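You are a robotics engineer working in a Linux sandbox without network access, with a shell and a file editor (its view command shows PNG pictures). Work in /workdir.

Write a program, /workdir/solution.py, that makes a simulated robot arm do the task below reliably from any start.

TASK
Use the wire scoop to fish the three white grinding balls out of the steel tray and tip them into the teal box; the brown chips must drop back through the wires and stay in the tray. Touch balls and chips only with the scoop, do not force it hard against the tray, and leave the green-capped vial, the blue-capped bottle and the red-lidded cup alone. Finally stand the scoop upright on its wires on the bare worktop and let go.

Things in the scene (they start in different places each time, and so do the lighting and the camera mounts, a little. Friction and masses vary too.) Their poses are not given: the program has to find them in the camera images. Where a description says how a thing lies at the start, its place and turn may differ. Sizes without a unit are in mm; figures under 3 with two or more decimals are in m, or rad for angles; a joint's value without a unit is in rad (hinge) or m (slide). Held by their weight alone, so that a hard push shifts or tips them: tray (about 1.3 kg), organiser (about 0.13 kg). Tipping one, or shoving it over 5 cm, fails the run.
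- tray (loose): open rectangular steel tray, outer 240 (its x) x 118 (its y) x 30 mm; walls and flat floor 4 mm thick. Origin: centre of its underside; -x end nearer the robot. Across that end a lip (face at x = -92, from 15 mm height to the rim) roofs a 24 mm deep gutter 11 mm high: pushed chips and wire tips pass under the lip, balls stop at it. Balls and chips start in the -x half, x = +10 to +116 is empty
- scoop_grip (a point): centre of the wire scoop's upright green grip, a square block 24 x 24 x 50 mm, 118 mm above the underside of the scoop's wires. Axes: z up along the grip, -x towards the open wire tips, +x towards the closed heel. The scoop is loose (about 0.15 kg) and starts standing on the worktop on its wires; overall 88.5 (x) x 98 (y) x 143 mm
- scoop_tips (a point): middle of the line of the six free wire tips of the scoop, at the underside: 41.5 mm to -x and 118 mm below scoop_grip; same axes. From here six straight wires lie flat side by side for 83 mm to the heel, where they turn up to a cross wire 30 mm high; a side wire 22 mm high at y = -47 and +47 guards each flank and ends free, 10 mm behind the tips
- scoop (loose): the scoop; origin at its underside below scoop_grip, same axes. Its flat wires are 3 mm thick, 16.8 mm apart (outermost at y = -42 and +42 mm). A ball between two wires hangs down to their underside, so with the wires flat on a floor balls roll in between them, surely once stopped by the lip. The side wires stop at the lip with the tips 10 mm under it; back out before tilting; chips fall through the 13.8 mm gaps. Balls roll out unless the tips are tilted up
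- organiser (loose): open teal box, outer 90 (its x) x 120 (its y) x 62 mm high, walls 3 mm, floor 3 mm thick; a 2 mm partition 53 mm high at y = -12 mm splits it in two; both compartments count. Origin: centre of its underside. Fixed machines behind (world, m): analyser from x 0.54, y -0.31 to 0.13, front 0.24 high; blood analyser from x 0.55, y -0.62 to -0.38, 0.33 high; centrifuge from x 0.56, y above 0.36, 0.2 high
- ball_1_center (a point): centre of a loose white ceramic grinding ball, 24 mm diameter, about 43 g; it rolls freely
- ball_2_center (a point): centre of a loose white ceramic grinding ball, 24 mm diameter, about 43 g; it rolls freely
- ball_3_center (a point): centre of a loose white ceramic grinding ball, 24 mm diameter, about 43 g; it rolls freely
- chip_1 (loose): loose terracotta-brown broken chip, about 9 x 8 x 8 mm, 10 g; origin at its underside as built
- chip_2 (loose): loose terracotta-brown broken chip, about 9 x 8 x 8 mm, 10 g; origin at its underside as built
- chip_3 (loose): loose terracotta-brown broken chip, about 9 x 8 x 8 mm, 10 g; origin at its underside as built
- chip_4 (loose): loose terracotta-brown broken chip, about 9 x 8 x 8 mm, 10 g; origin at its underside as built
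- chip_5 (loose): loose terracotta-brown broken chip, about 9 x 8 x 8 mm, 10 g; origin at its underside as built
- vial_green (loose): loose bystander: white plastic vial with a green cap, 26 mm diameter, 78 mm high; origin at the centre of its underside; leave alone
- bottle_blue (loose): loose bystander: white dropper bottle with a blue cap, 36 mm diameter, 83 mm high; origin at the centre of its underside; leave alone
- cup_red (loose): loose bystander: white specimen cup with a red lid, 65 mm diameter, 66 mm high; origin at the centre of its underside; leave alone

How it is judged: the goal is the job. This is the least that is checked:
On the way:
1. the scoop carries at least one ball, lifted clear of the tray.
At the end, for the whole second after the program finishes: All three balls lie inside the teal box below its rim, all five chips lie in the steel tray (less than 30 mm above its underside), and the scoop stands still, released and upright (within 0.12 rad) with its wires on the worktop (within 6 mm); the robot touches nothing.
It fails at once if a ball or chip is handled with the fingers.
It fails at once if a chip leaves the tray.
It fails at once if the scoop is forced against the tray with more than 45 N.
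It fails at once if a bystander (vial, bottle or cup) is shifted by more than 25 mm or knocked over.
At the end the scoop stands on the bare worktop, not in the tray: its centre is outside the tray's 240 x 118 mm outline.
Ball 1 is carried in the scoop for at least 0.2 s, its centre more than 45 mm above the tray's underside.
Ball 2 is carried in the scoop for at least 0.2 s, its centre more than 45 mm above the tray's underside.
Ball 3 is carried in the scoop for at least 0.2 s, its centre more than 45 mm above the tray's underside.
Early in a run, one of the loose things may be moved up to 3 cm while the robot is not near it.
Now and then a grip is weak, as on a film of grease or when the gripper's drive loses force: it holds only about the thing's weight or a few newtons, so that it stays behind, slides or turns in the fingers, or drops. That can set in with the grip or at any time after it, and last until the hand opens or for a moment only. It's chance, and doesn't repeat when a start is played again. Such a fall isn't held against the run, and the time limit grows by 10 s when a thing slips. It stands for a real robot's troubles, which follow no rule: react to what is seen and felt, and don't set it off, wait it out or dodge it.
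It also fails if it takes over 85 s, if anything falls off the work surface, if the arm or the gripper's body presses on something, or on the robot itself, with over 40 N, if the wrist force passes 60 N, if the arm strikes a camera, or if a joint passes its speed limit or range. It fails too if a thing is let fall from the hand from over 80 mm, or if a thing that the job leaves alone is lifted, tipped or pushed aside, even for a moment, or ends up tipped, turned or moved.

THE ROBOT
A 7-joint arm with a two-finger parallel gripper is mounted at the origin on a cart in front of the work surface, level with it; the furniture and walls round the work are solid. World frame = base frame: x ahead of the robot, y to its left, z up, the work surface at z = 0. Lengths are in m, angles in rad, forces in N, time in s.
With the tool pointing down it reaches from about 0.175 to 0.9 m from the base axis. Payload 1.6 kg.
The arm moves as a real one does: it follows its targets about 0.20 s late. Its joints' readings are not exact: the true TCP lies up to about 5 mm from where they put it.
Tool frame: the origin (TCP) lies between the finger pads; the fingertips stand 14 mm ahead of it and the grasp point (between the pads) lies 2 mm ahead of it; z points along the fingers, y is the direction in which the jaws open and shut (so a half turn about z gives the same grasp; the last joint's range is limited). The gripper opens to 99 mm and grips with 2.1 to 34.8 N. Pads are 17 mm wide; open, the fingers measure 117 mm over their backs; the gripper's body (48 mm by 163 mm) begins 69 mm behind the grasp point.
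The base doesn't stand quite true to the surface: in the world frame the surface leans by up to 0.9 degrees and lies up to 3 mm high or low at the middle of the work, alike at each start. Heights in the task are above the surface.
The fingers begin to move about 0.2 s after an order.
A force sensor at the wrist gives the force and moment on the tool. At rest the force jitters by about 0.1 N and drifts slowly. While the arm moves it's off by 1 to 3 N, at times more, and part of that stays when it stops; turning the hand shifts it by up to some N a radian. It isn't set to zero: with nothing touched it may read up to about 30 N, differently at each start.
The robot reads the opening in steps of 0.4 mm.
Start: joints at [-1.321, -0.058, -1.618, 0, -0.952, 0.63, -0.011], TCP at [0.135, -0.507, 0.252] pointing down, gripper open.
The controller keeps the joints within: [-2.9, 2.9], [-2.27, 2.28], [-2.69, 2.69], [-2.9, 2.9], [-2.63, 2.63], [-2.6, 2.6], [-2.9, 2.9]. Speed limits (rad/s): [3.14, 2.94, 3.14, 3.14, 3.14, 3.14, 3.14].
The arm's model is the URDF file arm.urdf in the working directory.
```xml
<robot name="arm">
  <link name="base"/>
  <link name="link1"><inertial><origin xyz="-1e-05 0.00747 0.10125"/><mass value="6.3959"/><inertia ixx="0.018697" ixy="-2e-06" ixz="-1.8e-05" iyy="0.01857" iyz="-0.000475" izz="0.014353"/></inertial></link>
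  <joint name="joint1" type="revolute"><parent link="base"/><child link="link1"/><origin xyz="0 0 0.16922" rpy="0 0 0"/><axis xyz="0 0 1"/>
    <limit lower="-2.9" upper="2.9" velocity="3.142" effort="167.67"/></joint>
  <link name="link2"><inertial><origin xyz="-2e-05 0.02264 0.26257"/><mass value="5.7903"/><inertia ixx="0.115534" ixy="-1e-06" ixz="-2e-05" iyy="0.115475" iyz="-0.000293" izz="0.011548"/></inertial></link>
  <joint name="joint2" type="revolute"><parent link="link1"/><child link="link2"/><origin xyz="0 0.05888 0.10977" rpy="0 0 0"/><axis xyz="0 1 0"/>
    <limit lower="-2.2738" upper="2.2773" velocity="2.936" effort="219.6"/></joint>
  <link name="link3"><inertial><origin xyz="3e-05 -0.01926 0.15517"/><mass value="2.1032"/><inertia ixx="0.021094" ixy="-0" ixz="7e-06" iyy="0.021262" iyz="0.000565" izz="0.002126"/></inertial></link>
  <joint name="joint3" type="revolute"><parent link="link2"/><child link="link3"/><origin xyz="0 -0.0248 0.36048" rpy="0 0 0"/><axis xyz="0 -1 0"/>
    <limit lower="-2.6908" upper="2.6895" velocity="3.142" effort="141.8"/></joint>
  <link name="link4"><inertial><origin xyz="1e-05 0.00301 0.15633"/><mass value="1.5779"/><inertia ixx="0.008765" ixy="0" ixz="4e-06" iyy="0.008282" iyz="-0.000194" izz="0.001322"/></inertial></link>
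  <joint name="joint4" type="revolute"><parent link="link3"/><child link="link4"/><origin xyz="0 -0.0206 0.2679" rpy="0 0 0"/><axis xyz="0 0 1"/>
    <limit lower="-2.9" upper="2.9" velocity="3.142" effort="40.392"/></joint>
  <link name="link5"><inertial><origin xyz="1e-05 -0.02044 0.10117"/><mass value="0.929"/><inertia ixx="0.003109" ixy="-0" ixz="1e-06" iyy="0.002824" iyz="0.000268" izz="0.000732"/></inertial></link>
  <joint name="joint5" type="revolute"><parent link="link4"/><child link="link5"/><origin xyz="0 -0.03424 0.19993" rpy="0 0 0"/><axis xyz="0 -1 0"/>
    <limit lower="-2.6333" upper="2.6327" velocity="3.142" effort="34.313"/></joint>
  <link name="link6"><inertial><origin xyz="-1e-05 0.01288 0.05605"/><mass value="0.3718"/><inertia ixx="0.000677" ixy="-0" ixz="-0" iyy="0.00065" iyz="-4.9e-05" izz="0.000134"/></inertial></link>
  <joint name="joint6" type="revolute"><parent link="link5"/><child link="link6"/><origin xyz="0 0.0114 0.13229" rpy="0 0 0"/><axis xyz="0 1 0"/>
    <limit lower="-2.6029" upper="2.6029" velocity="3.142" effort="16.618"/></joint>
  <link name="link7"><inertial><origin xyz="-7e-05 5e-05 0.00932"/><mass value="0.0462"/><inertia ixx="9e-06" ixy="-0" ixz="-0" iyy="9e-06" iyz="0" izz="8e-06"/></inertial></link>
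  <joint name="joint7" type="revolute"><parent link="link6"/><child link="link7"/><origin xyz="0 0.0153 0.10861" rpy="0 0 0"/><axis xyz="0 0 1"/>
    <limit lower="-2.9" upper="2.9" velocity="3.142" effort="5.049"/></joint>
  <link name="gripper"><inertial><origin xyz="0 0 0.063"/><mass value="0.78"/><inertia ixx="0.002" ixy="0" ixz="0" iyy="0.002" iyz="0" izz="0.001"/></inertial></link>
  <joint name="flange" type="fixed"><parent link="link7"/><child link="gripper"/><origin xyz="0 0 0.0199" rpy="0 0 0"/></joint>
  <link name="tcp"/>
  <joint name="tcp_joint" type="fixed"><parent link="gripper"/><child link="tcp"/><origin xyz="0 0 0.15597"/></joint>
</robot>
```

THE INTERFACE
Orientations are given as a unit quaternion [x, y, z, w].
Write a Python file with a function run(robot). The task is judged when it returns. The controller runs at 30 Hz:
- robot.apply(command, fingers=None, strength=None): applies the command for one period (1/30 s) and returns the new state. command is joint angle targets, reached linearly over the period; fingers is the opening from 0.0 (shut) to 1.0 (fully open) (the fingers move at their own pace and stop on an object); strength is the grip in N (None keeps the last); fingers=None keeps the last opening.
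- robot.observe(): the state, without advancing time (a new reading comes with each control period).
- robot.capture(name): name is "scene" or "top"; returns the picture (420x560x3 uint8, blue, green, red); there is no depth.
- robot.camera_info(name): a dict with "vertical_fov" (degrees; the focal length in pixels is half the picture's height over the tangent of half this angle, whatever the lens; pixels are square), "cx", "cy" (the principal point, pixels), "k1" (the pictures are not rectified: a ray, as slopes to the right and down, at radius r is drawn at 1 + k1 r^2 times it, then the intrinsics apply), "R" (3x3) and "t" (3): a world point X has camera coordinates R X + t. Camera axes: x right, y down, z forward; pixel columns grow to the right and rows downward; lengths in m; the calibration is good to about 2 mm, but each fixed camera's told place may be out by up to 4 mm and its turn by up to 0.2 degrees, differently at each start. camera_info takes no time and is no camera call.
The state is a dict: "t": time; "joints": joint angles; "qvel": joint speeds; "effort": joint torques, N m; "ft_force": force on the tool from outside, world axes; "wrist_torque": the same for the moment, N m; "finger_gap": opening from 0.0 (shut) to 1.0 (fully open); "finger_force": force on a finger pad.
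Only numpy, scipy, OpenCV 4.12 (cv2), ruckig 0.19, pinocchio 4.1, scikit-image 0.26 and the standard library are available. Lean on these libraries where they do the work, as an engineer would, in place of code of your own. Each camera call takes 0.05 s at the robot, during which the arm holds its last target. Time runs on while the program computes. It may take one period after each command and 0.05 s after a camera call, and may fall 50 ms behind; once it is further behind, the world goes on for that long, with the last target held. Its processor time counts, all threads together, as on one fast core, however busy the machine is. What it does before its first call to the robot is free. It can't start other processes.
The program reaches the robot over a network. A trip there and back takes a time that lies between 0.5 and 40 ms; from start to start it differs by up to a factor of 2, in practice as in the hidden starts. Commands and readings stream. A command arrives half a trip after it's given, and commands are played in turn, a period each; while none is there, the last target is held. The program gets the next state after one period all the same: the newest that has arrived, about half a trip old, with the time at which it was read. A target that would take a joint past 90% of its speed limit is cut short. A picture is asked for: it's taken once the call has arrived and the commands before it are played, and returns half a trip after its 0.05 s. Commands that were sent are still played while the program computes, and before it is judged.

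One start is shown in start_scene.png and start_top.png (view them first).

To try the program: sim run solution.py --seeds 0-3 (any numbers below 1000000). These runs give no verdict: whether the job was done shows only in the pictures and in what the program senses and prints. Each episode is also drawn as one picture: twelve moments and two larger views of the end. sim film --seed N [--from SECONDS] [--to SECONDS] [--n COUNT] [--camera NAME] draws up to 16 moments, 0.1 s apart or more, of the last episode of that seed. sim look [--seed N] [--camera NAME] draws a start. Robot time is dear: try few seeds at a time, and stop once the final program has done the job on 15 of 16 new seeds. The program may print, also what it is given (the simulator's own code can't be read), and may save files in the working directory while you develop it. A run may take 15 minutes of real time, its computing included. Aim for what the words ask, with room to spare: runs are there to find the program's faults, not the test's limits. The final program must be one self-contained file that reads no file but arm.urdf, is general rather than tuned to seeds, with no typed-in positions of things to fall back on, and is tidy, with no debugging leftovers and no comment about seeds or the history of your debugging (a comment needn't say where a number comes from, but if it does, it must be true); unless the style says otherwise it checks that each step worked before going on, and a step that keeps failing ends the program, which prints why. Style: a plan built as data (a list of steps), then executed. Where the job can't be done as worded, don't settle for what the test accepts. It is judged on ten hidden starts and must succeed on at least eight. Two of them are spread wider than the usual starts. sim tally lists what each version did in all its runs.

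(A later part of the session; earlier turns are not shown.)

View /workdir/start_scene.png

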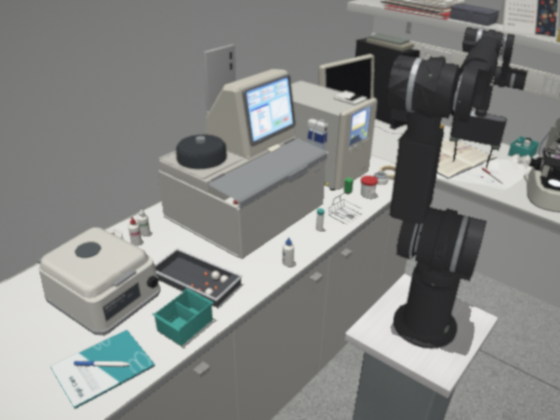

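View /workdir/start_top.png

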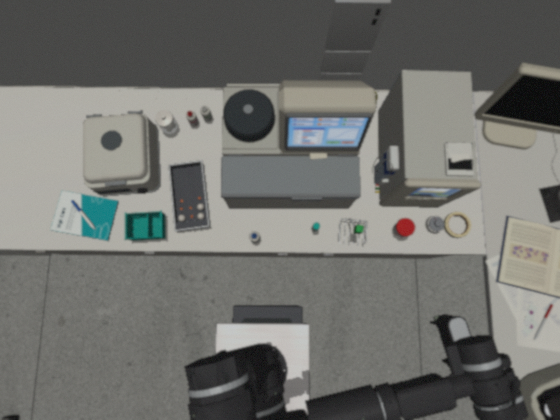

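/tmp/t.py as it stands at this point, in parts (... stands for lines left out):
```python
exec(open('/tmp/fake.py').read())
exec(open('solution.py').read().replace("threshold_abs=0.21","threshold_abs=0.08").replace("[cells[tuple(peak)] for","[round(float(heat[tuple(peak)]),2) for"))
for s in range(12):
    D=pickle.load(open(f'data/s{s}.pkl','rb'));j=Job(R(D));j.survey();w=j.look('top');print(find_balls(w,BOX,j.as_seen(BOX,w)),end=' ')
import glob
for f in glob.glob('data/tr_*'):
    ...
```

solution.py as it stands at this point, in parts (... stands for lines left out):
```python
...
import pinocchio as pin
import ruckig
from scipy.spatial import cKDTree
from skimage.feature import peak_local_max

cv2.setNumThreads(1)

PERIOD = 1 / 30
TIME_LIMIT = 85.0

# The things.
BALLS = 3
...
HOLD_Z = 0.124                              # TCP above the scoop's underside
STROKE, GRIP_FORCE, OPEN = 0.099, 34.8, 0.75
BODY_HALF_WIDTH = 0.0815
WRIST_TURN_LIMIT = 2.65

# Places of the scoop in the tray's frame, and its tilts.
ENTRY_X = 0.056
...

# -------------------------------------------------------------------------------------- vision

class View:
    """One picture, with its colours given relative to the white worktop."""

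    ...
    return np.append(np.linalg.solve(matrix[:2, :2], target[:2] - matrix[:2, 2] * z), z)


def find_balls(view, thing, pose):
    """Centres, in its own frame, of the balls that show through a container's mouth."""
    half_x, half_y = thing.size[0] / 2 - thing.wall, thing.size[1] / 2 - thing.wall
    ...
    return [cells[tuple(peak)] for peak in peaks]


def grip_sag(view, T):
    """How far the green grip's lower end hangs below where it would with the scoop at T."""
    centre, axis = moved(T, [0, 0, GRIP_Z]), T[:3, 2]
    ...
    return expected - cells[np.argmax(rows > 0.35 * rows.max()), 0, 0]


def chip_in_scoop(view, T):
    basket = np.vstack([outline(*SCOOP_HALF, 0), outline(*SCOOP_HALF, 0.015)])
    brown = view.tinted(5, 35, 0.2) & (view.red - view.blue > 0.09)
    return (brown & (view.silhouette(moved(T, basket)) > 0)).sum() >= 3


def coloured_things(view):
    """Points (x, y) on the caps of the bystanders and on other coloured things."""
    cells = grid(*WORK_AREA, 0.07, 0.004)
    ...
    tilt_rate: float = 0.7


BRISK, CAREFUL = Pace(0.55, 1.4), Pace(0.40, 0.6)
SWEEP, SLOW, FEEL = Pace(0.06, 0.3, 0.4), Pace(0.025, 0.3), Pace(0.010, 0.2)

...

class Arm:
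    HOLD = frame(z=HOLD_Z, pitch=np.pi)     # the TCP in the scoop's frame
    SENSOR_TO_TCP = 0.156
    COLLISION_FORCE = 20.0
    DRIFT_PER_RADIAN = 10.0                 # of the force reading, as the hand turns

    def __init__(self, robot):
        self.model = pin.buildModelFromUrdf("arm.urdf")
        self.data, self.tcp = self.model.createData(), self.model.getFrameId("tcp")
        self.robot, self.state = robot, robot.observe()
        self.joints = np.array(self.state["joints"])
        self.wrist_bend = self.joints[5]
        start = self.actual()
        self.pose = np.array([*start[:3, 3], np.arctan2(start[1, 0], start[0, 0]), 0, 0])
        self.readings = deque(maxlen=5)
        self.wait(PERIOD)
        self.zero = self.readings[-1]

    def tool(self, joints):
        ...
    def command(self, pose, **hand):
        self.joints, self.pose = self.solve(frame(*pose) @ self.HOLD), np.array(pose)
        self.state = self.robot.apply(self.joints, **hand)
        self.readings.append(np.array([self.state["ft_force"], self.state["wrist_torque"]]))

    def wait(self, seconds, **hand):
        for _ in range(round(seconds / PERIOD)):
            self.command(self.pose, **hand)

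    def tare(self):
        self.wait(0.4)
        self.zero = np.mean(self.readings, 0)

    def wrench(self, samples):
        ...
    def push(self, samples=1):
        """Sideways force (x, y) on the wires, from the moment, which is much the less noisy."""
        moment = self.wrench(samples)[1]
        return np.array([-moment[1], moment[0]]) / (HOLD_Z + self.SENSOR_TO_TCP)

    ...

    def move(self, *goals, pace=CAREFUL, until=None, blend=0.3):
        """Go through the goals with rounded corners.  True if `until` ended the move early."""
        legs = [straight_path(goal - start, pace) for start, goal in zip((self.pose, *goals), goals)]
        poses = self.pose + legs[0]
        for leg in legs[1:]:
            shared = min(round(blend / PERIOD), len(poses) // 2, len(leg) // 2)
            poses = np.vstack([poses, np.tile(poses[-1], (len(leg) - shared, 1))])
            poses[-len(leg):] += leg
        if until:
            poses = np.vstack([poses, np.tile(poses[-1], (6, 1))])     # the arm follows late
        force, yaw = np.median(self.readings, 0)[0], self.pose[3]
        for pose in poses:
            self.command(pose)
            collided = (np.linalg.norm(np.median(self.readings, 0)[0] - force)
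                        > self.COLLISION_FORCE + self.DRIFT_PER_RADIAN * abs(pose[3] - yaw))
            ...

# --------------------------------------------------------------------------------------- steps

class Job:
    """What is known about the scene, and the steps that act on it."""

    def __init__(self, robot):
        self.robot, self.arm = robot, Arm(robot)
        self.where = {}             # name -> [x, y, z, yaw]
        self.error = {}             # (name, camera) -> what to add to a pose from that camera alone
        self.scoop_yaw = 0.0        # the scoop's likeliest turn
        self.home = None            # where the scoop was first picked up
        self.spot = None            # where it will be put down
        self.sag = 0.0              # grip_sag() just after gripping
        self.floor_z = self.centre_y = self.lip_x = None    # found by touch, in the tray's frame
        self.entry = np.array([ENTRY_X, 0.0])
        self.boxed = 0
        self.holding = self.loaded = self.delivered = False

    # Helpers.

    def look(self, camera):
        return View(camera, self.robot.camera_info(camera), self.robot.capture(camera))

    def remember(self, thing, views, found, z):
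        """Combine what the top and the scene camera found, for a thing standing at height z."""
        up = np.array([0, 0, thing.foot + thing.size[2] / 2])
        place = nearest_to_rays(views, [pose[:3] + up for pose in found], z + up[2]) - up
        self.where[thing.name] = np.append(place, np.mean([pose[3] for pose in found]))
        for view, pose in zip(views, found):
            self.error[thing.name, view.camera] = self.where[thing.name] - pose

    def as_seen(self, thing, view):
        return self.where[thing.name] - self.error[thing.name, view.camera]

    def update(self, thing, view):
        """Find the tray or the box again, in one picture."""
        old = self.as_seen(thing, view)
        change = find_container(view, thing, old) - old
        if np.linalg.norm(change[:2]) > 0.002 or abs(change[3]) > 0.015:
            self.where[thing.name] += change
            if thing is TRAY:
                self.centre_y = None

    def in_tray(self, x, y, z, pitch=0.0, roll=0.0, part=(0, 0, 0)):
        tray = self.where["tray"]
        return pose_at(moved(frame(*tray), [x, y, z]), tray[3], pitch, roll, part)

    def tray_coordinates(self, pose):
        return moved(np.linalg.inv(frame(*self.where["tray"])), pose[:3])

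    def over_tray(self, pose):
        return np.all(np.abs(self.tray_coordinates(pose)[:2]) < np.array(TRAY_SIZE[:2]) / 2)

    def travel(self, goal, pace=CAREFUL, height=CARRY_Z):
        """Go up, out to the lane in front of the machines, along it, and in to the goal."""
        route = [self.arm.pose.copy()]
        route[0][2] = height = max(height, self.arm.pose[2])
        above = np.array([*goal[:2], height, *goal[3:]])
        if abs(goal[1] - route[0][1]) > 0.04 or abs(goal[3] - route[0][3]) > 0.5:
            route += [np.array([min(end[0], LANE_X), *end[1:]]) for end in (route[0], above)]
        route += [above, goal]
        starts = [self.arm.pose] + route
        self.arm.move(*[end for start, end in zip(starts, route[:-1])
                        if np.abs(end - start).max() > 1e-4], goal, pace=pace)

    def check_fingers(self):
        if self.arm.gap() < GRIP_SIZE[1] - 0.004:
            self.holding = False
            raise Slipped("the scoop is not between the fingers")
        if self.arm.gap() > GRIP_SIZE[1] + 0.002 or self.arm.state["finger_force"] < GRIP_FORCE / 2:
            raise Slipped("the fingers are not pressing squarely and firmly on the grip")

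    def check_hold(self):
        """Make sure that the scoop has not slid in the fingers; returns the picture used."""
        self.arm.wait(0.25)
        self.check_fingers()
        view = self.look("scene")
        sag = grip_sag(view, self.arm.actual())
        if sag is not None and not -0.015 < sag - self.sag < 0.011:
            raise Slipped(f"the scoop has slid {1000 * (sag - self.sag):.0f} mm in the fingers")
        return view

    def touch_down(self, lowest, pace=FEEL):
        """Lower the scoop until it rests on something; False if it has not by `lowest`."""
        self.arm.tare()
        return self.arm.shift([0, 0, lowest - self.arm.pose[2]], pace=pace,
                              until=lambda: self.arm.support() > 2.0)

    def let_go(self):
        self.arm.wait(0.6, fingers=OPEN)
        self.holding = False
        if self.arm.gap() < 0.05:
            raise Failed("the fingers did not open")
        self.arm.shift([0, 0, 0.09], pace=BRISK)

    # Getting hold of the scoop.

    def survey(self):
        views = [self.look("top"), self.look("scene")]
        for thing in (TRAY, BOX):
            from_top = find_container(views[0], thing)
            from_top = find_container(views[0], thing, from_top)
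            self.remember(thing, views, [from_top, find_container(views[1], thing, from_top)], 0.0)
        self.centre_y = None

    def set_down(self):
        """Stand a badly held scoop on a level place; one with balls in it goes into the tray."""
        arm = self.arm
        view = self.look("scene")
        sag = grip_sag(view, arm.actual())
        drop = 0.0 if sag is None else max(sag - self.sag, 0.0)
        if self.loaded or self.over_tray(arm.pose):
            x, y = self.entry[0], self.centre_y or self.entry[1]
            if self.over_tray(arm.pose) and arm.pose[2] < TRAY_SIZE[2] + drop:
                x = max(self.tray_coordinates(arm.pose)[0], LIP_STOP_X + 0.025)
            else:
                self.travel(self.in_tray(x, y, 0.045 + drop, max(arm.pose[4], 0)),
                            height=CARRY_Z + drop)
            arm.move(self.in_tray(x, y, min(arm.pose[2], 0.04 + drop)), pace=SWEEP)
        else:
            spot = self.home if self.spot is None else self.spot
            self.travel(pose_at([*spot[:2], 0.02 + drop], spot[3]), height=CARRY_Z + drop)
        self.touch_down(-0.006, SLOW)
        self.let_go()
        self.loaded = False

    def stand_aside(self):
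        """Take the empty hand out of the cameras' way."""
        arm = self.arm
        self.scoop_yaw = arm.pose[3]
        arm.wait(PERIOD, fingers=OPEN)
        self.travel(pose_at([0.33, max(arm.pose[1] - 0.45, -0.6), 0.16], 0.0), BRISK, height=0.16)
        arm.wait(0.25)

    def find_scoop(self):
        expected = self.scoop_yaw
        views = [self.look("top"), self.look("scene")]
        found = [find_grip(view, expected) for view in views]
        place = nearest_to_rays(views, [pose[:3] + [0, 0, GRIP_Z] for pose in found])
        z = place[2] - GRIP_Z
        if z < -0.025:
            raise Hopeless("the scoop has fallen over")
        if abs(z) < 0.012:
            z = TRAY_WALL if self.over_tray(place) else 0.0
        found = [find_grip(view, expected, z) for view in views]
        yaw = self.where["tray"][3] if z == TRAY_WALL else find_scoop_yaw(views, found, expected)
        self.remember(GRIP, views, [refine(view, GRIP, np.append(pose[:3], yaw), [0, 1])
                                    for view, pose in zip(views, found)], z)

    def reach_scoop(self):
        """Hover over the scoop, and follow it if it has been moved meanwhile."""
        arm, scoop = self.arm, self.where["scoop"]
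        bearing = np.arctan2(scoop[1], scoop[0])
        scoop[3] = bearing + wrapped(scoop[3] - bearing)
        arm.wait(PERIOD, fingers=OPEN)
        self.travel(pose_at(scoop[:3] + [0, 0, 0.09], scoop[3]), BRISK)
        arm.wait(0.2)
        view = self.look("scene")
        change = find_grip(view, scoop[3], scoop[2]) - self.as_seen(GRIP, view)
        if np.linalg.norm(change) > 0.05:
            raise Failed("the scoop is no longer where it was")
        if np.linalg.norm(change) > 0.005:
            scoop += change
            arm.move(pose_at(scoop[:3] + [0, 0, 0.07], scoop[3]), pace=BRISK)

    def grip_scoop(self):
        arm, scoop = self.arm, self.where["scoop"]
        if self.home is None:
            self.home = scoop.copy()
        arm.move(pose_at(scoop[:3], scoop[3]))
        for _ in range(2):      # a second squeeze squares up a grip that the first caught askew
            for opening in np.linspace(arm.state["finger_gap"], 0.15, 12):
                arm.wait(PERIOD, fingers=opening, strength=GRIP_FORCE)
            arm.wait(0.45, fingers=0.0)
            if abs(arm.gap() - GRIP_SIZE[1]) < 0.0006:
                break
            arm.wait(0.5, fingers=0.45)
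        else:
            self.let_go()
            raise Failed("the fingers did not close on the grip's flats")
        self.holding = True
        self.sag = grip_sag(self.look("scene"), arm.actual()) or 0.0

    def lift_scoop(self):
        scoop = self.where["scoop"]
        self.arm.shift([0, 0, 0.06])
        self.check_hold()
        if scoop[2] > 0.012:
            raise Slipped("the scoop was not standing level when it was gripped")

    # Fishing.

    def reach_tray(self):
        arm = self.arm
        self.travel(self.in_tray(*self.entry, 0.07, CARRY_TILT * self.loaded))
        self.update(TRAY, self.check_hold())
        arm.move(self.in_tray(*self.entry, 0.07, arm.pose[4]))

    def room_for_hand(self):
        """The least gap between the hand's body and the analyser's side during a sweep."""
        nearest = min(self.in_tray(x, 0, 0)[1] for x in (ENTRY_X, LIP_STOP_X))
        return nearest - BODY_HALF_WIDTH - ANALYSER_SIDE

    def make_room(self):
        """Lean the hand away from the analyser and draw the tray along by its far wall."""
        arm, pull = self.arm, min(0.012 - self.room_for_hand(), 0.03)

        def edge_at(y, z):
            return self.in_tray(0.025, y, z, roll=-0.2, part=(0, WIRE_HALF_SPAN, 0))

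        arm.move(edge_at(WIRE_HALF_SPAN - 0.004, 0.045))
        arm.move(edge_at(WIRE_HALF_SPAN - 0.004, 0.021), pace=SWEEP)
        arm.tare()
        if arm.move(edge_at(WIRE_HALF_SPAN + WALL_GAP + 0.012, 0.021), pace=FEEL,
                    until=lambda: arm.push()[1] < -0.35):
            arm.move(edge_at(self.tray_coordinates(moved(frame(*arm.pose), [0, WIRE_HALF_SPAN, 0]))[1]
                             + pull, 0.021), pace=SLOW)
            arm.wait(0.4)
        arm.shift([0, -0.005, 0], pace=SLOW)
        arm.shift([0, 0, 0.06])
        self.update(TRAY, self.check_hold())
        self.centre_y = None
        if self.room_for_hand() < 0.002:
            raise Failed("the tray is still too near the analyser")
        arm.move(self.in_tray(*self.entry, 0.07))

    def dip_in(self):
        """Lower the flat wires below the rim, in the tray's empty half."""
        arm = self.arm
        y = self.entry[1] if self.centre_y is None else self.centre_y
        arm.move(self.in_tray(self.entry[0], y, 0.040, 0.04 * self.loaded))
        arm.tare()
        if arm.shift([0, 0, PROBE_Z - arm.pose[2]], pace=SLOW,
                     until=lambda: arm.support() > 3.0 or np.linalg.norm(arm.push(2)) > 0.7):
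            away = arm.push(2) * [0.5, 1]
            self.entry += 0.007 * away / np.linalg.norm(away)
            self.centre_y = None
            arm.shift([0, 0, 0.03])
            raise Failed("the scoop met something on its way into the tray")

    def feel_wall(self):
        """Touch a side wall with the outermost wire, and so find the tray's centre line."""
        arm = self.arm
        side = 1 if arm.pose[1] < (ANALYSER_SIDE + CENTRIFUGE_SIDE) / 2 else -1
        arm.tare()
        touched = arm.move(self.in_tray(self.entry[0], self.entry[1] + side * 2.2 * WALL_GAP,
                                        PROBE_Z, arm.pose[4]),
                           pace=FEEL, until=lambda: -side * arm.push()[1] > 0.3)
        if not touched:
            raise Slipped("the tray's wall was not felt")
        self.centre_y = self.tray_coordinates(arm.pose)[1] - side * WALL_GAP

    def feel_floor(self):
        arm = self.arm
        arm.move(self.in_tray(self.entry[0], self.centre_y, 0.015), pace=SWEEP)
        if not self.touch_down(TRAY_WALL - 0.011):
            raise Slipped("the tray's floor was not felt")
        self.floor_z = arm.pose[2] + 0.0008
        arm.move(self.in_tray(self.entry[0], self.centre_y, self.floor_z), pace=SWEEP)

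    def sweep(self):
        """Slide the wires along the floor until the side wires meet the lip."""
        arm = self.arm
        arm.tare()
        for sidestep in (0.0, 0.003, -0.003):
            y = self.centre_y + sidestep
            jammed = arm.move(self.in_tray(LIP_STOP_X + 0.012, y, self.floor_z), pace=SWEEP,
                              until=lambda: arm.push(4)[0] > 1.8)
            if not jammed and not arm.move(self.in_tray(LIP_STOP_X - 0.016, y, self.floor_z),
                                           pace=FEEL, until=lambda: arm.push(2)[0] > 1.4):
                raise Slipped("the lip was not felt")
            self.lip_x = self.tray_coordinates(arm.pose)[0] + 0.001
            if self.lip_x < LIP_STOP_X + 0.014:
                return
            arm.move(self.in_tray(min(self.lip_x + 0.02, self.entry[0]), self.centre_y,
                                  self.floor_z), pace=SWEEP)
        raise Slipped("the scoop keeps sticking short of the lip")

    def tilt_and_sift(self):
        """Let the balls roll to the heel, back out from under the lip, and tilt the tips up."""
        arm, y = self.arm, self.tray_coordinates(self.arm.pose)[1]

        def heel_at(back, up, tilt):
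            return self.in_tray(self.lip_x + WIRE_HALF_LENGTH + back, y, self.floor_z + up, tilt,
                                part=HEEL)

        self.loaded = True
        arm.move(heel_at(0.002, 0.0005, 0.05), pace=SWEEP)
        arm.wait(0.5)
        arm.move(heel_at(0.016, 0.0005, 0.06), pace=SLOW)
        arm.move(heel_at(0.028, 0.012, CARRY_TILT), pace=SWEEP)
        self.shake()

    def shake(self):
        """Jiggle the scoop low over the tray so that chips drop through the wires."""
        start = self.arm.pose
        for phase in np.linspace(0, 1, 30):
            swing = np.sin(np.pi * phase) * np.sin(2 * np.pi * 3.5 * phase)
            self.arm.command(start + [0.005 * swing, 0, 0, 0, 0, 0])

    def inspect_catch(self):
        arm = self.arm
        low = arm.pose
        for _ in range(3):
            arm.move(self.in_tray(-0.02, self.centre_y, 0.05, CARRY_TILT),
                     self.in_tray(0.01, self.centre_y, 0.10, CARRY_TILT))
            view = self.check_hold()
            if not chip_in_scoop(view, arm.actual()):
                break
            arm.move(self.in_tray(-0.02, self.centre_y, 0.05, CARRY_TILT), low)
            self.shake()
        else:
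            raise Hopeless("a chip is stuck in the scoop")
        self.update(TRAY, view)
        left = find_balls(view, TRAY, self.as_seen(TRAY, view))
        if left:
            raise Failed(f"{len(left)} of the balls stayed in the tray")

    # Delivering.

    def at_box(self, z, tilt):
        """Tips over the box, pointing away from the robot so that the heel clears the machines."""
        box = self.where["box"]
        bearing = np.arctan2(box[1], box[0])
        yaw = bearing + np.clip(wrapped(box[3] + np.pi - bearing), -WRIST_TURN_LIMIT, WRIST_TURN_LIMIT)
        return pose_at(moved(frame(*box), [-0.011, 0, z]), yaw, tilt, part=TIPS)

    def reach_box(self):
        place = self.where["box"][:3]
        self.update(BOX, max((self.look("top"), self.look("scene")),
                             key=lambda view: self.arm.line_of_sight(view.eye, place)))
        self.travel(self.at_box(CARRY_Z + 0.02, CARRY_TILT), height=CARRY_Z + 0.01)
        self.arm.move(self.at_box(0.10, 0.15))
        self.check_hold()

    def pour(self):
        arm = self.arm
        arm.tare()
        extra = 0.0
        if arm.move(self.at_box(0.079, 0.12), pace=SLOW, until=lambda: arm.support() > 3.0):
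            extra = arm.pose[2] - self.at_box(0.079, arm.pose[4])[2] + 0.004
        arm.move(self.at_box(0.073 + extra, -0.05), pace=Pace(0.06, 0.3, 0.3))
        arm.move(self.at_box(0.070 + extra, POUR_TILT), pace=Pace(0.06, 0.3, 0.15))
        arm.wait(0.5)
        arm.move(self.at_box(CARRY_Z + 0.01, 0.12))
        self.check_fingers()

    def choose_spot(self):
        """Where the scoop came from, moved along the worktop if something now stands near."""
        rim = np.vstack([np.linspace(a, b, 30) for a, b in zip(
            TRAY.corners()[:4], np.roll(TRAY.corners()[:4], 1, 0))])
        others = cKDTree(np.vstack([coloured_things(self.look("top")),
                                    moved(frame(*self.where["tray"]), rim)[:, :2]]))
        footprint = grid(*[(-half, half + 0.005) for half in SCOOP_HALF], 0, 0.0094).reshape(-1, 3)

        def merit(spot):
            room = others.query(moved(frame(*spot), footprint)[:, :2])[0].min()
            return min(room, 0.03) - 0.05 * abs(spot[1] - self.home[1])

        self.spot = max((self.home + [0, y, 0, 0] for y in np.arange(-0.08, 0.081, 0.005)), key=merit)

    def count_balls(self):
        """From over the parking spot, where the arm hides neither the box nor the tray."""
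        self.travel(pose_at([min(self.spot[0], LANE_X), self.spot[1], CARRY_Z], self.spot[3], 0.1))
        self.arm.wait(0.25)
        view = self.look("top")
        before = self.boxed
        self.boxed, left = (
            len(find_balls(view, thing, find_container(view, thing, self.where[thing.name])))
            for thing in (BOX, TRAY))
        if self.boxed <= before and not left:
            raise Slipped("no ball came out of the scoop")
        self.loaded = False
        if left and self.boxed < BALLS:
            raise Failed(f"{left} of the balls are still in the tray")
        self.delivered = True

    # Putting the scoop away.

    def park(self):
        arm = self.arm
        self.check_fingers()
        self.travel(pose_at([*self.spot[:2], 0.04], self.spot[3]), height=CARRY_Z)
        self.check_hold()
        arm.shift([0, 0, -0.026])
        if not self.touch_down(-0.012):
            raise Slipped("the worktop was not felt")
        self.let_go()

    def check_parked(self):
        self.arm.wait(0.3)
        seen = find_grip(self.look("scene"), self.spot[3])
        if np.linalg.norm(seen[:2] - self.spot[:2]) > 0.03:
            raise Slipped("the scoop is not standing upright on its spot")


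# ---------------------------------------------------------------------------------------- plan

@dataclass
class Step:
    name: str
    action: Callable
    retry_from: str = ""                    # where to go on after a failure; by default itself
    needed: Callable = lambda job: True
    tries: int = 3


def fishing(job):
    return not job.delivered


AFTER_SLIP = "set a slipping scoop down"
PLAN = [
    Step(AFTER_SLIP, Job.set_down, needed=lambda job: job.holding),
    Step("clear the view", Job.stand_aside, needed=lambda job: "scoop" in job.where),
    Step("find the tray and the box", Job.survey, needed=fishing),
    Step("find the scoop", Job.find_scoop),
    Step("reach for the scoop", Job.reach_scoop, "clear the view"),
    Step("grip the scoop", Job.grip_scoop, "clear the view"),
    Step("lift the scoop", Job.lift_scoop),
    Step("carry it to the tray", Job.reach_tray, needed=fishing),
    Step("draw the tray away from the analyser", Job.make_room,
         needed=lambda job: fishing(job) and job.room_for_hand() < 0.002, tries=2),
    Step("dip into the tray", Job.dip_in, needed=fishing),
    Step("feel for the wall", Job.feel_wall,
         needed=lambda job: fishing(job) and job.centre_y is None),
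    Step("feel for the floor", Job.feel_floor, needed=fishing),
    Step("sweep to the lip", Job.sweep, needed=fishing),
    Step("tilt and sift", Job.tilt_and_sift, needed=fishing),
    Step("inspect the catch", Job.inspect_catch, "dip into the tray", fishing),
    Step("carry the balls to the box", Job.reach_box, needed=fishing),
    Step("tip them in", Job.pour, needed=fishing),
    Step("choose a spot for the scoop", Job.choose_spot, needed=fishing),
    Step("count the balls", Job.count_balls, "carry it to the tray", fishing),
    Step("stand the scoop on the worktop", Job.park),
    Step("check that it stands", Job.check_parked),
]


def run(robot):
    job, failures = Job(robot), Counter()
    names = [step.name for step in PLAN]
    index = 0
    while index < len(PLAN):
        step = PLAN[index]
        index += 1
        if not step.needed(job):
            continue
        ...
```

```bash
cd /workdir; cat > /tmp/ed.py <<'E'
s=open('solution.py').read()
def rep(a,b):
    global s
    assert s.count(a)==1,(s.count(a),a);s=s.replace(a,b)
def between(a,b,new):
    global s
    i=s.index(a);j=s.index(b,i);s=s[:i]+new+s[j:]
def save():open('solution.py','w').write(s)
E
python3 - <<'E'
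exec(open('/tmp/ed.py').read())
rep("from skimage.feature import peak_local_max\n","")
rep("TIME_LIMIT = 85.0\n","")
between("def find_balls","def grip_sag",'''def count_balls(view, thing, pose, hidden=None):
    """How many balls show through a container's mouth, leaving out the `hidden` pixels."""
    half_x, half_y = thing.size[0] / 2 - thing.wall, thing.size[1] / 2 - thing.wall
    T, step = frame(*pose), 0.002
    mouth = view.silhouette(moved(T, outline(half_x, half_y, thing.size[2])))
    whole = view.silhouette(moved(T, thing.corners())) if thing is BOX else mouth
    shown = mouth & cv2.erode(whole, disc(5))       # without the worktop and the tray's bright rim
    if hidden is not None:
        shown &= 1 - cv2.dilate(hidden, disc(5))
    image = thing.ball_image(view)
    image = np.where(shown, image, np.median(image[shown > 0]))
    spots = shown * cv2.morphologyEx(image, cv2.MORPH_TOPHAT, disc(15))
    cells = grid((-half_x, half_x), (-half_y, half_y), thing.wall + BALL_RADIUS, step)
    spots = view.sample(spots, moved(T, cells))
    for count in range(BALLS):
        _, contrast, _, place = cv2.minMaxLoc(cv2.GaussianBlur(spots, (0, 0), 0.004 / step))
        if contrast < 0.2:
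            return count
        cv2.circle(spots, place, round(1.25 * BALL_RADIUS / step), 0, -1)
    return BALLS


''')
rep('''class View:''','''def disc(diameter):
    return cv2.getStructuringElement(cv2.MORPH_ELLIPSE, (diameter, diameter))


class View:''')
between("def chip_in_scoop","def coloured_things",'''def basket_pixels(view, T):
    return view.silhouette(moved(T, np.vstack([outline(*SCOOP_HALF, z) for z in (0, 0.02)])))


def chip_in_scoop(view, T):
    brown = view.tinted(5, 35, 0.2) & (view.red - view.blue > 0.09)
    return (brown * basket_pixels(view, T)).sum() >= 3


''')
# base calibration
rep("    SENSOR_TO_TCP","    BASE = frame(yaw=-0.008)                # arm against cameras, calibrated by touching the tray\n    SENSOR_TO_TCP")
rep('''        self.data, self.tcp =''','''        self.model.jointPlacements[1] = pin.SE3(self.BASE) * self.model.jointPlacements[1]
        self.data, self.tcp =''')
rep('''        self.readings = deque(maxlen=5)
''','''        self.readings = deque(maxlen=5)
        self.weakest_grip = 0.0             # the least finger force since this was last set
''')
rep('''        self.readings.append(''','''        self.weakest_grip = min(self.weakest_grip, self.state["finger_force"])
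        self.readings.append(''')
rep('''    def tare(self):
        self.wait(0.4)
''','''    def tare(self, settle=0.4):
        self.wait(settle)
''')
rep("Pace(0.40, 0.6)","Pace(0.45, 0.8)")
between("class Job:","# ---------------------------------------------------------------------------------------- plan",'''class Job:
    """What is known about the scene, and the steps that act on it."""

    def __init__(self, robot):
        self.robot, self.arm = robot, Arm(robot)
        self.where = {}             # name -> [x, y, z, yaw]
        self.error = {}             # (name, camera) -> what to add to a pose from that camera alone
        self.spot = None            # the scoop's place on the worktop
        self.sag = 0.0              # grip_sag() just after gripping
        self.entry = np.array([ENTRY_X, 0.0])               # where to dip in, in the tray's frame
        self.centre_y = self.floor_z = self.lip_x = None    # found by touch, in the tray's frame
        self.boxed = 0              # balls seen in the box
        self.scoop_lost = True      # it has to be looked for
        self.holding = False
        self.on_floor = False       # it was gripped standing in the tray and can sweep from there
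        self.loaded = False         # there may be balls in it
        self.delivered = False

    # Helpers.

    def look(self, camera):
        return View(camera, self.robot.camera_info(camera), self.robot.capture(camera))

    def remember(self, thing, views, found, z):
        """Combine what the two cameras found, for a thing that stands at height z."""
        up = np.array([0, 0, thing.foot + thing.size[2] / 2])
        place = nearest_to_rays(views, [pose[:3] + up for pose in found], z + up[2]) - up
        self.where[thing.name] = np.append(place, np.mean([pose[3] for pose in found]))
        for view, pose in zip(views, found):
            self.error[thing.name, view.camera] = self.where[thing.name] - pose

    def as_seen(self, thing, view):
        return self.where[thing.name] - self.error[thing.name, view.camera]

    def update(self, thing, view):
        """Find the tray or the box again, in one picture."""
        old = self.as_seen(thing, view)
        new = find_container(view, thing, old)
        along, across, _ = np.abs(moved(np.linalg.inv(frame(*old)), new[:3]))
        off_line = across > 0.002 or abs(new[3] - old[3]) > 0.015
        if off_line or along > 0.002:
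            self.where[thing.name] += new - old
        if off_line and thing is TRAY:
            self.centre_y = None

    def in_tray(self, x, y, z, pitch=0.0, roll=0.0, part=(0, 0, 0)):
        tray = self.where["tray"]
        return pose_at(moved(frame(*tray), [x, y, z]), tray[3], pitch, roll, part)

    def tray_coordinates(self, pose):
        return moved(np.linalg.inv(frame(*self.where["tray"])), pose[:3])

    def over_tray(self, pose):
        return np.all(np.abs(self.tray_coordinates(pose)[:2]) < np.array(TRAY_SIZE[:2]) / 2)

    def entry_y(self):
        return self.entry[1] if self.centre_y is None else self.centre_y

    def travel(self, goal, pace=CAREFUL, height=CARRY_Z):
        """Go up, out to the lane in front of the machines, along it, and in to the goal."""
        start = self.arm.pose
        far = abs(goal[1] - start[1]) > 0.05 or abs(goal[3] - start[3]) > 0.5
        height = max(height if far else goal[2], start[2])
        route = [np.array([*end[:2], height, *end[3:]]) for end in (start, goal)]
        if far:
            route[1:1] = [np.array([min(end[0], LANE_X), *end[1:]]) for end in route]
        self.arm.move(*route, goal, pace=pace)

    def check_fingers(self, steady=True):
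        """With `steady`, even a passing loss of force counts: the scoop will have turned."""
        arm = self.arm
        if arm.gap() < GRIP_SIZE[1] - 0.004:
            self.holding, self.scoop_lost = False, True
            raise Slipped("the scoop is not between the fingers")
        force = arm.weakest_grip if steady else arm.state["finger_force"]
        if force < 0.7 * GRIP_FORCE or arm.gap() > GRIP_SIZE[1] + 0.002:
            raise Slipped("the fingers have given way")

    def slide(self, view):
        """How far the scoop has slid down in the fingers."""
        sag = grip_sag(view, self.arm.actual())
        return 0.0 if sag is None else sag - self.sag

    def check_hold(self, steady=True):
        """Make sure that the scoop is still held as it was gripped; returns the picture used."""
        self.arm.wait(0.25)
        self.check_fingers(steady)
        view = self.look("scene")
        slide = self.slide(view)
        if not -0.015 < slide < (0.011 if steady else 0.015):
            raise Slipped(f"the scoop has slid {1000 * slide:.0f} mm in the fingers")
        return view

    def touch_down(self, lowest, pace=FEEL):
        """Lower the scoop until it rests on something; False if it has not by `lowest`."""
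        self.arm.tare()
        return self.arm.shift([0, 0, lowest - self.arm.pose[2]], pace=pace,
                              until=lambda: self.arm.support() > 2.0)

    def let_go(self):
        self.arm.wait(0.55, fingers=OPEN)
        self.holding = False
        if self.arm.gap() < 0.05:
            raise Failed("the fingers did not open")
        self.arm.shift([0, 0, HOVER], pace=BRISK)

    # Getting hold of the scoop.

    def set_down(self):
        """Stand a badly held scoop on a level place; one with balls in it goes into the tray."""
        arm = self.arm
        drop = max(self.slide(self.look("scene")), 0.0)
        into_tray = not self.delivered and (self.loaded or self.over_tray(arm.pose))
        if not into_tray:
            self.travel(pose_at([*self.spot[:2], 0.022 + drop], self.spot[3]), height=CARRY_Z + drop)
        elif self.over_tray(arm.pose) and arm.pose[2] < TRAY_SIZE[2]:
            x = max(self.tray_coordinates(arm.pose)[0], LIP_STOP_X + 0.02)
            arm.move(self.in_tray(x, self.entry_y(), arm.pose[2] + 0.003), pace=SWEEP)
        else:
            x, y = self.entry[0] - 0.008, self.entry_y()
            self.travel(self.in_tray(x, y, 0.05 + drop, max(arm.pose[4], 0)), height=CARRY_Z + drop)
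            arm.move(self.in_tray(x, y, 0.04 + drop))
        if arm.gap() < GRIP_SIZE[1] - 0.004:
            self.holding, self.scoop_lost = False, True
            return
        self.touch_down(-0.004, SLOW)
        self.where["scoop"] = np.array([*arm.pose[:2], TRAY_WALL * into_tray, arm.pose[3]])
        self.scoop_lost = arm.pose[2] > 0.022 + drop        # it is propped up on something
        self.let_go()

    def stand_aside(self):
        """Take the empty hand out of the cameras' way."""
        arm = self.arm
        if not self.holding:
            self.where["scoop"][3] = arm.pose[3]
        arm.wait(PERIOD, fingers=OPEN)
        self.travel(pose_at([0.33, max(arm.pose[1] - 0.45, -0.6), 0.16], 0.0), BRISK, height=0.16)
        arm.wait(0.25)

    def survey(self):
        views = [self.look("top"), self.look("scene")]
        for thing in (TRAY, BOX):
            from_top = find_container(views[0], thing, find_container(views[0], thing))
            self.remember(thing, views, [from_top, find_container(views[1], thing, from_top)], 0.0)
        self.centre_y = None

    def find_scoop(self):
        expected = self.where["scoop"][3] if "scoop" in self.where else 0.0
        views = [self.look("top"), self.look("scene")]
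        found = [find_grip(view, expected) for view in views]
        place = nearest_to_rays(views, [pose[:3] + [0, 0, GRIP_Z] for pose in found])
        z = place[2] - GRIP_Z
        if z < -0.025:
            raise Hopeless("the scoop has fallen over")
        if z < 0.012:
            z = TRAY_WALL if self.over_tray(place) else 0.0
        found = [find_grip(view, expected, z) for view in views]
        yaw = self.where["tray"][3] if z == TRAY_WALL else find_scoop_yaw(views, found, expected)
        self.remember(GRIP, views, [refine(view, GRIP, np.append(pose[:3], yaw), [0, 1])
                                    for view, pose in zip(views, found)], z)
        self.scoop_lost = False

    def reach_scoop(self):
        """Hover over the scoop and look again: it may have been moved, or have settled."""
        arm, scoop = self.arm, self.where["scoop"]
        self.scoop_lost = True
        bearing = np.arctan2(scoop[1], scoop[0])
        scoop[3] = bearing + wrapped(scoop[3] - bearing)
        arm.wait(PERIOD, fingers=OPEN)
        if np.linalg.norm(arm.pose[:2] - scoop[:2]) > 0.01:
            self.travel(pose_at(scoop[:3] + [0, 0, HOVER], scoop[3]), BRISK)
        arm.wait(0.2)
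        view = self.look("scene")
        if scoop[2] == TRAY_WALL:
            self.update(TRAY, view)
        change = find_grip(view, scoop[3], scoop[2]) - self.as_seen(GRIP, view)
        if np.linalg.norm(change) > 0.05:
            raise Failed("the scoop is no longer where it was")
        if np.linalg.norm(change) > 0.003:
            scoop += change

    def grip_scoop(self):
        arm, scoop = self.arm, self.where["scoop"]
        if self.spot is None:
            self.spot = scoop.copy()
        arm.move(pose_at([*scoop[:2], arm.pose[2]], scoop[3]), pose_at(scoop[:3], scoop[3]))
        for _ in range(2):      # a second squeeze squares up a grip that the first caught askew
            for opening in np.linspace(arm.state["finger_gap"], 0.15, 12):
                arm.wait(PERIOD, fingers=opening, strength=GRIP_FORCE)
            arm.wait(0.45, fingers=0.0)
            if abs(arm.gap() - GRIP_SIZE[1]) < 0.0006:
                break
            arm.wait(0.5, fingers=0.45)
        else:
            self.let_go()
            raise Failed("the fingers did not close on the grip's flats")
        self.holding, self.scoop_lost = True, False
        arm.weakest_grip = arm.state["finger_force"]
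        self.sag = grip_sag(self.look("scene"), arm.actual()) or 0.0
        self.loaded = not self.delivered and self.over_tray(scoop)
        self.on_floor = self.loaded and scoop[2] == TRAY_WALL and (
            self.centre_y is not None or self.tray_coordinates(scoop)[0] > ENTRY_X - 0.025)
        self.check_fingers()

    def lift_scoop(self):
        arm = self.arm
        if self.loaded:
            x, y, z = self.tray_coordinates(arm.pose)
            arm.move(self.in_tray(max(x, LIP_STOP_X + 0.02), y, z + 0.003, 0.05), pace=SWEEP)
        arm.move(pose_at(arm.pose[:3] + [0, 0, 0.06], arm.pose[3], 0.15 * self.loaded))
        self.check_hold()
        if self.where["scoop"][2] > TRAY_WALL:
            raise Slipped("the scoop was not standing level when it was gripped")

    # Fishing.

    def reach_tray(self):
        self.travel(self.in_tray(*self.entry, 0.07, 0.15 * self.loaded))
        self.update(TRAY, self.check_hold())

    def room_for_hand(self):
        """The least gap between the hand's body and the analyser's side during a sweep."""
        nearest = min(self.in_tray(x, 0, 0)[1] for x in (ENTRY_X, LIP_STOP_X))
        return nearest - BODY_HALF_WIDTH - ANALYSER_SIDE

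    def make_room(self):
        """Lean the hand away from the analyser and draw the tray along by its left wall."""
        arm, edge = self.arm, (0, WIRE_HALF_SPAN, 0)
        pull = min(0.012 - self.room_for_hand(), 0.03)

        def edge_at(y, z=0.021):
            return self.in_tray(0.025, y, z, roll=-0.2, part=edge)

        arm.move(edge_at(WIRE_HALF_SPAN, 0.075), edge_at(WIRE_HALF_SPAN, 0.04))
        arm.move(edge_at(WIRE_HALF_SPAN), pace=SWEEP)
        arm.tare()
        if arm.move(edge_at(WIRE_HALF_SPAN + 2.2 * WALL_GAP), pace=FEEL,
                    until=lambda: arm.push()[1] < -0.3):
            wall = self.tray_coordinates(moved(frame(*arm.pose), edge))[1]
            arm.move(edge_at(wall + pull), pace=SLOW)
            arm.wait(0.4)
        arm.shift([0, -0.005, 0], pace=SLOW)
        arm.shift([0, 0, 0.06])
        self.update(TRAY, self.check_hold())
        if self.room_for_hand() < LEAST_ROOM:
            raise Failed("the tray is still too near the analyser")

    def dip_in(self):
        """Lower the flat wires below the rim, in the tray's empty half."""
        arm, (x, _), y = self.arm, self.entry, self.entry_y()
        arm.move(self.in_tray(x, y, 0.065, 0.15 * self.loaded),
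                 self.in_tray(x, y, 0.040, 0.04 * self.loaded))
        arm.tare()
        if arm.shift([0, 0, PROBE_Z - arm.pose[2]], pace=SLOW,
                     until=lambda: arm.support() > 3.0 or np.linalg.norm(arm.push(2)) > 0.7):
            away = arm.push(2) * [0.5, 1]
            self.entry += 0.007 * away / np.linalg.norm(away)
            self.centre_y = None
            arm.shift([0, 0, 0.03])
            self.check_hold()
            raise Failed("the scoop met something on its way into the tray")

    def feel_wall(self):
        """Touch a side wall with the outermost wire, and so find the tray's centre line."""
        arm = self.arm
        x, y, z = self.tray_coordinates(arm.pose)
        if z < PROBE_Z - 0.002:
            arm.move(self.in_tray(x, y, PROBE_Z, 0.03), pace=SWEEP)
        side = 1 if arm.pose[1] < (ANALYSER_SIDE + CENTRIFUGE_SIDE) / 2 else -1
        arm.tare(0.3)
        if not arm.move(self.in_tray(x, y + side * 2.2 * WALL_GAP, PROBE_Z, arm.pose[4]),
                        pace=FEEL, until=lambda: -side * arm.push()[1] > 0.3):
            raise Slipped("the tray's wall was not felt")
        self.centre_y = self.tray_coordinates(arm.pose)[1] - side * WALL_GAP

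    def feel_floor(self):
        arm = self.arm
        x, _, z = self.tray_coordinates(arm.pose)
        arm.move(self.in_tray(x, self.centre_y, min(z + 0.004, 0.016)), pace=SWEEP)
        self.on_floor = False
        if not self.touch_down(TRAY_WALL - 0.010):
            raise Slipped("the tray's floor was not felt")
        self.check_fingers()
        if arm.pose[2] > TRAY_WALL + 0.0055:
            raise Slipped("the scoop met the floor too early to be held level")
        self.floor_z = arm.pose[2] + 0.0008
        arm.move(self.in_tray(x, self.centre_y, self.floor_z), pace=SWEEP)

    def sweep(self):
        """Slide the wires along the floor until the side wires meet the lip."""
        arm = self.arm
        arm.tare()
        for sidestep in (0.0, 0.003, -0.003):
            y = self.centre_y + sidestep
            jammed = arm.move(self.in_tray(LIP_STOP_X + 0.011, y, self.floor_z), pace=SWEEP,
                              until=lambda: arm.push(4)[0] > 1.8)
            if not jammed and not arm.move(self.in_tray(LIP_STOP_X - 0.013, y, self.floor_z),
                                           pace=FEEL, until=lambda: arm.push(2)[0] > 1.4):
                raise Slipped("the lip was not felt")
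            self.lip_x = self.tray_coordinates(arm.pose)[0] + 0.001
            self.check_fingers()
            if self.lip_x < LIP_STOP_X + 0.013:
                return
            arm.move(self.in_tray(min(self.lip_x + 0.02, ENTRY_X), self.centre_y, self.floor_z),
                     pace=SWEEP)
        raise Slipped("the scoop keeps sticking short of the lip")

    def tilt_and_sift(self):
        """Let the balls roll to the heel, back out from under the lip, and tilt the tips up."""
        arm, y = self.arm, self.tray_coordinates(self.arm.pose)[1]

        def heel_at(back, up, tilt):
            return self.in_tray(self.lip_x + WIRE_HALF_LENGTH + back, y, self.floor_z + up, tilt,
                                part=HEEL)

        self.loaded = True
        arm.move(heel_at(0.002, 0.0005, 0.05), pace=SWEEP)
        arm.wait(0.4)
        arm.move(heel_at(0.016, 0.0005, 0.06), pace=SLOW)
        arm.move(heel_at(0.028, 0.012, CARRY_TILT), pace=SWEEP)
        self.shake()
        self.check_fingers()

    def shake(self):
        """Jiggle the scoop low over the tray so that chips drop through the wires."""
        start = self.arm.pose
        for phase in np.linspace(0, 1, 30):
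            swing = np.sin(np.pi * phase) * np.sin(2 * np.pi * 3.5 * phase)
            self.arm.command(start + [0.005 * swing, 0, 0, 0, 0, 0])

    def inspect_catch(self):
        """Raise the scoop over the tray: no chip may be in it, and no ball left below."""
        arm, low = self.arm, self.arm.pose
        for _ in range(3):
            arm.move(self.in_tray(-0.02, self.centre_y, CARRY_Z + 0.01, CARRY_TILT))
            view = self.check_hold()
            if not chip_in_scoop(view, arm.actual()):
                break
            arm.move(low)
            self.shake()
        else:
            raise Hopeless("a chip is stuck in the scoop")
        self.update(TRAY, view)
        left = count_balls(view, TRAY, self.as_seen(TRAY, view), basket_pixels(view, arm.actual()))
        if left:
            raise Failed(f"{left} of the balls stayed in the tray")

    # Delivering.

    def at_box(self, z, tilt):
        """Tips over the box, pointing away from the robot so that the heel clears the machines."""
        box = self.where["box"]
        bearing = np.arctan2(box[1], box[0])
        turn = np.clip(wrapped(box[3] + np.pi - bearing), -WRIST_TURN_LIMIT, WRIST_TURN_LIMIT)
        return pose_at(moved(frame(*box), [-0.011, 0, z]), bearing + turn, tilt, part=TIPS)

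    def reach_box(self):
        place = self.where["box"][:3]
        self.update(BOX, max((self.look("top"), self.look("scene")),
                             key=lambda view: self.arm.line_of_sight(view.eye, place)))
        self.travel(self.at_box(0.10, 0.2))
        self.check_hold(steady=False)

    def pour(self):
        arm, extra = self.arm, 0.0
        arm.tare(0.1)
        if arm.move(self.at_box(0.079, 0.12), pace=SLOW, until=lambda: arm.support() > 3.0):
            extra = arm.pose[2] - self.at_box(0.079, arm.pose[4])[2] + 0.004
        arm.move(self.at_box(0.073 + extra, -0.04), pace=SWEEP)
        arm.move(self.at_box(0.070 + extra, POUR_TILT), pace=Pace(0.06, 0.3, 0.18))
        arm.wait(0.5)
        arm.move(self.at_box(CARRY_Z + 0.01 + extra, 0.12))

    def choose_spot(self):
        """Where the scoop came from, moved along the worktop if something now stands near."""
        foot = TRAY.corners()[:4]
        tray = moved(frame(*self.where["tray"]), np.linspace(foot, np.roll(foot, 1, 0), 30))
        others = cKDTree(np.vstack([coloured_things(self.look("top")), tray.reshape(-1, 3)[:, :2]]))
        footprint = grid(*[(-half, half + 0.005) for half in SCOOP_HALF], 0, 0.0094).reshape(-1, 3)

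        def merit(spot):
            room = others.query(moved(frame(*spot), footprint)[:, :2])[0].min()
            return min(room, 0.03) - 0.05 * abs(spot[1] - self.spot[1])

        self.spot = max((self.spot + [0, y, 0, 0] for y in np.arange(-0.08, 0.081, 0.005)), key=merit)

    def check_delivery(self):
        """Count the balls from over the scoop's spot, where the arm hides neither box nor tray."""
        self.travel(pose_at([min(self.spot[0], LANE_X), self.spot[1], CARRY_Z], self.spot[3], 0.1))
        self.arm.wait(0.25)
        view, before = self.look("top"), self.boxed
        self.boxed, left = (
            count_balls(view, thing, find_container(view, thing, self.as_seen(thing, view)))
            for thing in (BOX, TRAY))
        if self.boxed <= before and not left:
            self.check_fingers(steady=False)
            raise Slipped("no ball came out of the scoop")
        self.loaded = False
        if left and self.boxed < BALLS:
            raise Failed(f"{left} of the balls are still in the tray")
        self.delivered = True

    # Putting the scoop away.

    def park(self):
        arm = self.arm
        self.check_fingers(steady=False)
        self.travel(pose_at([*self.spot[:2], 0.05], self.spot[3]))
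        arm.wait(0.25)
        self.check_fingers(steady=False)
        arm.shift([0, 0, max(self.slide(self.look("scene")), 0.0) - 0.034])
        if not self.touch_down(-0.012, Pace(0.015, 0.2)):
            self.check_fingers(steady=False)
        self.let_go()

    def check_parked(self):
        """A grip that is not at its full height would be seen far from the spot."""
        self.arm.wait(0.3)
        seen = find_grip(self.look("scene"), self.spot[3])
        if np.linalg.norm(seen[:2] - self.spot[:2]) > 0.04:
            self.scoop_lost = True
            raise Slipped("the scoop is not standing upright on its spot")


''')
rep("WRIST_TURN_LIMIT = 2.65\n","LEAST_ROOM = 0.003                          # between the hand's body and the analyser\nHOVER = 0.09                                # the open fingers are well above the grip\nWRIST_TURN_LIMIT = 2.65\n")
rep('''        legs = [straight_path(goal - start, pace) for start, goal in zip((self.pose, *goals), goals)]
        poses = self.pose + legs[0]
        for leg in legs[1:]:
''','''        poses = self.pose[None]
        for change in np.diff([self.pose, *goals], axis=0):
            if np.abs(change).max() < 1e-5:
                continue
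            leg = straight_path(change, pace)
''')
rep("        for pose in poses:\n","        for pose in poses[1:]:\n")
rep('''        if not self.holding:
            self.where["scoop"][3] = arm.pose[3]
''','''        self.where["scoop"][3] = arm.pose[3]
''')
between("def fishing(job)","def run(robot)",'''def fishing(job):
    return not job.delivered


def entering(job):
    return fishing(job) and not job.on_floor


AFTER_SLIP = "set a slipping scoop down"
PLAN = [
    Step(AFTER_SLIP, Job.set_down, needed=lambda job: job.holding),
    Step("clear the view", Job.stand_aside,
         needed=lambda job: job.scoop_lost and "scoop" in job.where),
    Step("find the tray and the box", Job.survey,
         needed=lambda job: job.scoop_lost and fishing(job)),
    Step("find the scoop", Job.find_scoop, needed=lambda job: job.scoop_lost),
    Step("reach for the scoop", Job.reach_scoop, "clear the view"),
    Step("grip the scoop", Job.grip_scoop, "clear the view"),
    Step("lift the scoop", Job.lift_scoop, needed=lambda job: not job.on_floor),
    Step("carry it to the tray", Job.reach_tray, needed=entering),
    Step("draw the tray away from the analyser", Job.make_room,
         needed=lambda job: entering(job) and job.room_for_hand() < LEAST_ROOM, tries=2),
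    Step("dip into the tray", Job.dip_in, needed=entering),
    Step("feel for the wall", Job.feel_wall,
         needed=lambda job: fishing(job) and job.centre_y is None),
    Step("feel for the floor", Job.feel_floor, needed=fishing),
    Step("sweep to the lip", Job.sweep, needed=fishing),
    Step("tilt and sift", Job.tilt_and_sift, needed=fishing),
    Step("inspect the catch", Job.inspect_catch, "dip into the tray", fishing),
    Step("carry the balls to the box", Job.reach_box, needed=fishing),
    Step("tip them in", Job.pour, needed=fishing),
    Step("choose a spot for the scoop", Job.choose_spot, needed=fishing),
    Step("check the delivery", Job.check_delivery, "carry it to the tray", fishing),
    Step("stand the scoop on the worktop", Job.park),
    Step("check that it stands", Job.check_parked),
]


''')
save()
E
cat > /tmp/t.py <<'E'
exec(open('/tmp/fake.py').read())
exec(open('solution.py').read().replace("        if contrast < 0.2:","        C.append(round(contrast,2))\n        if contrast < 0.0:").replace("    return BALLS\n","    r=C[:];C.clear();return r\n").replace("range(BALLS)","range(4)"))
C=[]
for s in range(12):
    D=pickle.load(open(f'data/s{s}.pkl','rb'));j=Job(R(D));j.survey();w=j.look('top');v=j.look('scene');print(count_balls(w,BOX,j.as_seen(BOX,w))[0],count_balls(w,TRAY,j.as_seen(TRAY,w)),count_balls(v,TRAY,j.as_seen(TRAY,v)))
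import glob
for f in glob.glob('data/tr_*'):
    D=pickle.load(open(f,'rb'))
    for tag,c,im,at,t,wh,er in D['pics']:
        v=View(c,D['info'][c],im)
        if tag in('count_balls','check_delivery'):print(f,tag,[count_balls(v,th,find_container(v,th,wh[th.name])) for th in(BOX,TRAY)])
        if tag=='inspect_catch' and c=='scene':print(f,tag,[count_balls(v,th,find_container(v,th,wh[th.name]),basket_pixels(v,at)) for th in(TRAY,)])
D=pickle.load(open(f'data/e0.pkl','rb'));j=Job(R(pickle.load(open(f'data/s0.pkl','rb'))));j.survey()
for i,c,th in((14,'scene',TRAY),(-1,'top',TRAY),(-1,'top',BOX)):
    v=View(c,D['info'][c],D['pics'][i][1][c]);print(i,c,th.name,count_balls(v,th,find_container(v,th,j.where[th.name])))
E
python3 /tmp/t.py
```

```text
0.09 [0.51, 0.49, 0.47, 0.08] [0.48, 0.48, 0.48, 0.12]
0.12 [0.53, 0.52, 0.51, 0.07] [0.55, 0.53, 0.48, 0.16]
0.11 [0.56, 0.55, 0.52, 0.07] [0.65, 0.62, 0.62, 0.16]
0.09 [0.49, 0.48, 0.47, 0.04] [0.55, 0.54, 0.47, 0.14]
0.06 [0.48, 0.48, 0.46, 0.07] [0.54, 0.49, 0.48, 0.12]
0.09 [0.53, 0.5, 0.49, 0.06] [0.59, 0.53, 0.51, 0.14]
0.15 [0.45, 0.45, 0.43, 0.07] [0.57, 0.54, 0.54, 0.25]
0.08 [0.51, 0.5, 0.49, 0.06] [0.54, 0.47, 0.47, 0.12]
0.09 [0.56, 0.55, 0.51, 0.09] [0.53, 0.51, 0.49, 0.16]
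0.1 [0.55, 0.53, 0.52, 0.07] [0.57, 0.57, 0.55, 0.14]
0.11 [0.57, 0.57, 0.56, 0.04] [0.57, 0.5, 0.48, 0.19]
0.12 [0.65, 0.65, 0.58, 0.08] [0.63, 0.63, 0.63, 0.17]
data/tr_502645538.pkl inspect_catch [[0.16, 0.14, 0.12, 0.11]]
data/tr_502645538.pkl count_balls [[0.67, 0.66, 0.59, 0.11], [0.05, 0.05, 0.05, 0.04]]
data/tr_267434067.pkl inspect_catch [[0.1, 0.05, 0.04, 0.04]]
data/tr_267434067.pkl count_balls [[0.66, 0.63, 0.62, 0.12], [0.06, 0.05, 0.05, 0.04]]
data/tr_267281222.pkl inspect_catch [[0.07, 0.05, 0.05, 0.04]]
data/tr_267281222.pkl count_balls [[0.68, 0.63, 0.63, 0.13], [0.07, 0.07, 0.05, 0.05]]
data/tr_473237511.pkl inspect_catch [[0.14, 0.12, 0.11, 0.09]]
data/tr_473237511.pkl count_balls [[0.71, 0.7, 0.58, 0.21], [0.06, 0.05, 0.05, 0.04]]
data/tr_251380958.pkl inspect_catch [[0.14, 0.12, 0.11, 0.1]]
data/tr_477279977.pkl inspect_catch [[0.08, 0.07, 0.05, 0.05]]
data/tr_477279977.pkl count_balls [[0.7, 0.58, 0.57, 0.11], [0.06, 0.06, 0.05, 0.04]]
data/tr_303595368.pkl inspect_catch [[0.05, 0.05, 0.04, 0.04]]
data/tr_303595368.pkl count_balls [[0.7, 0.67, 0.53, 0.11], [0.06, 0.05, 0.04, 0.04]]
data/tr_515606634.pkl inspect_catch [[0.16, 0.13, 0.12, 0.12]]
data/tr_515606634.pkl count_balls [[0.51, 0.44, 0.35, 0.13], [0.05, 0.05, 0.04, 0.04]]
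14 scene tray [0.46, 0.4, 0.06, 0.04]
-1 top tray [0.45, 0.39, 0.08, 0.07]
-1 top box [0.68, 0.12, 0.09, 0.08]
```

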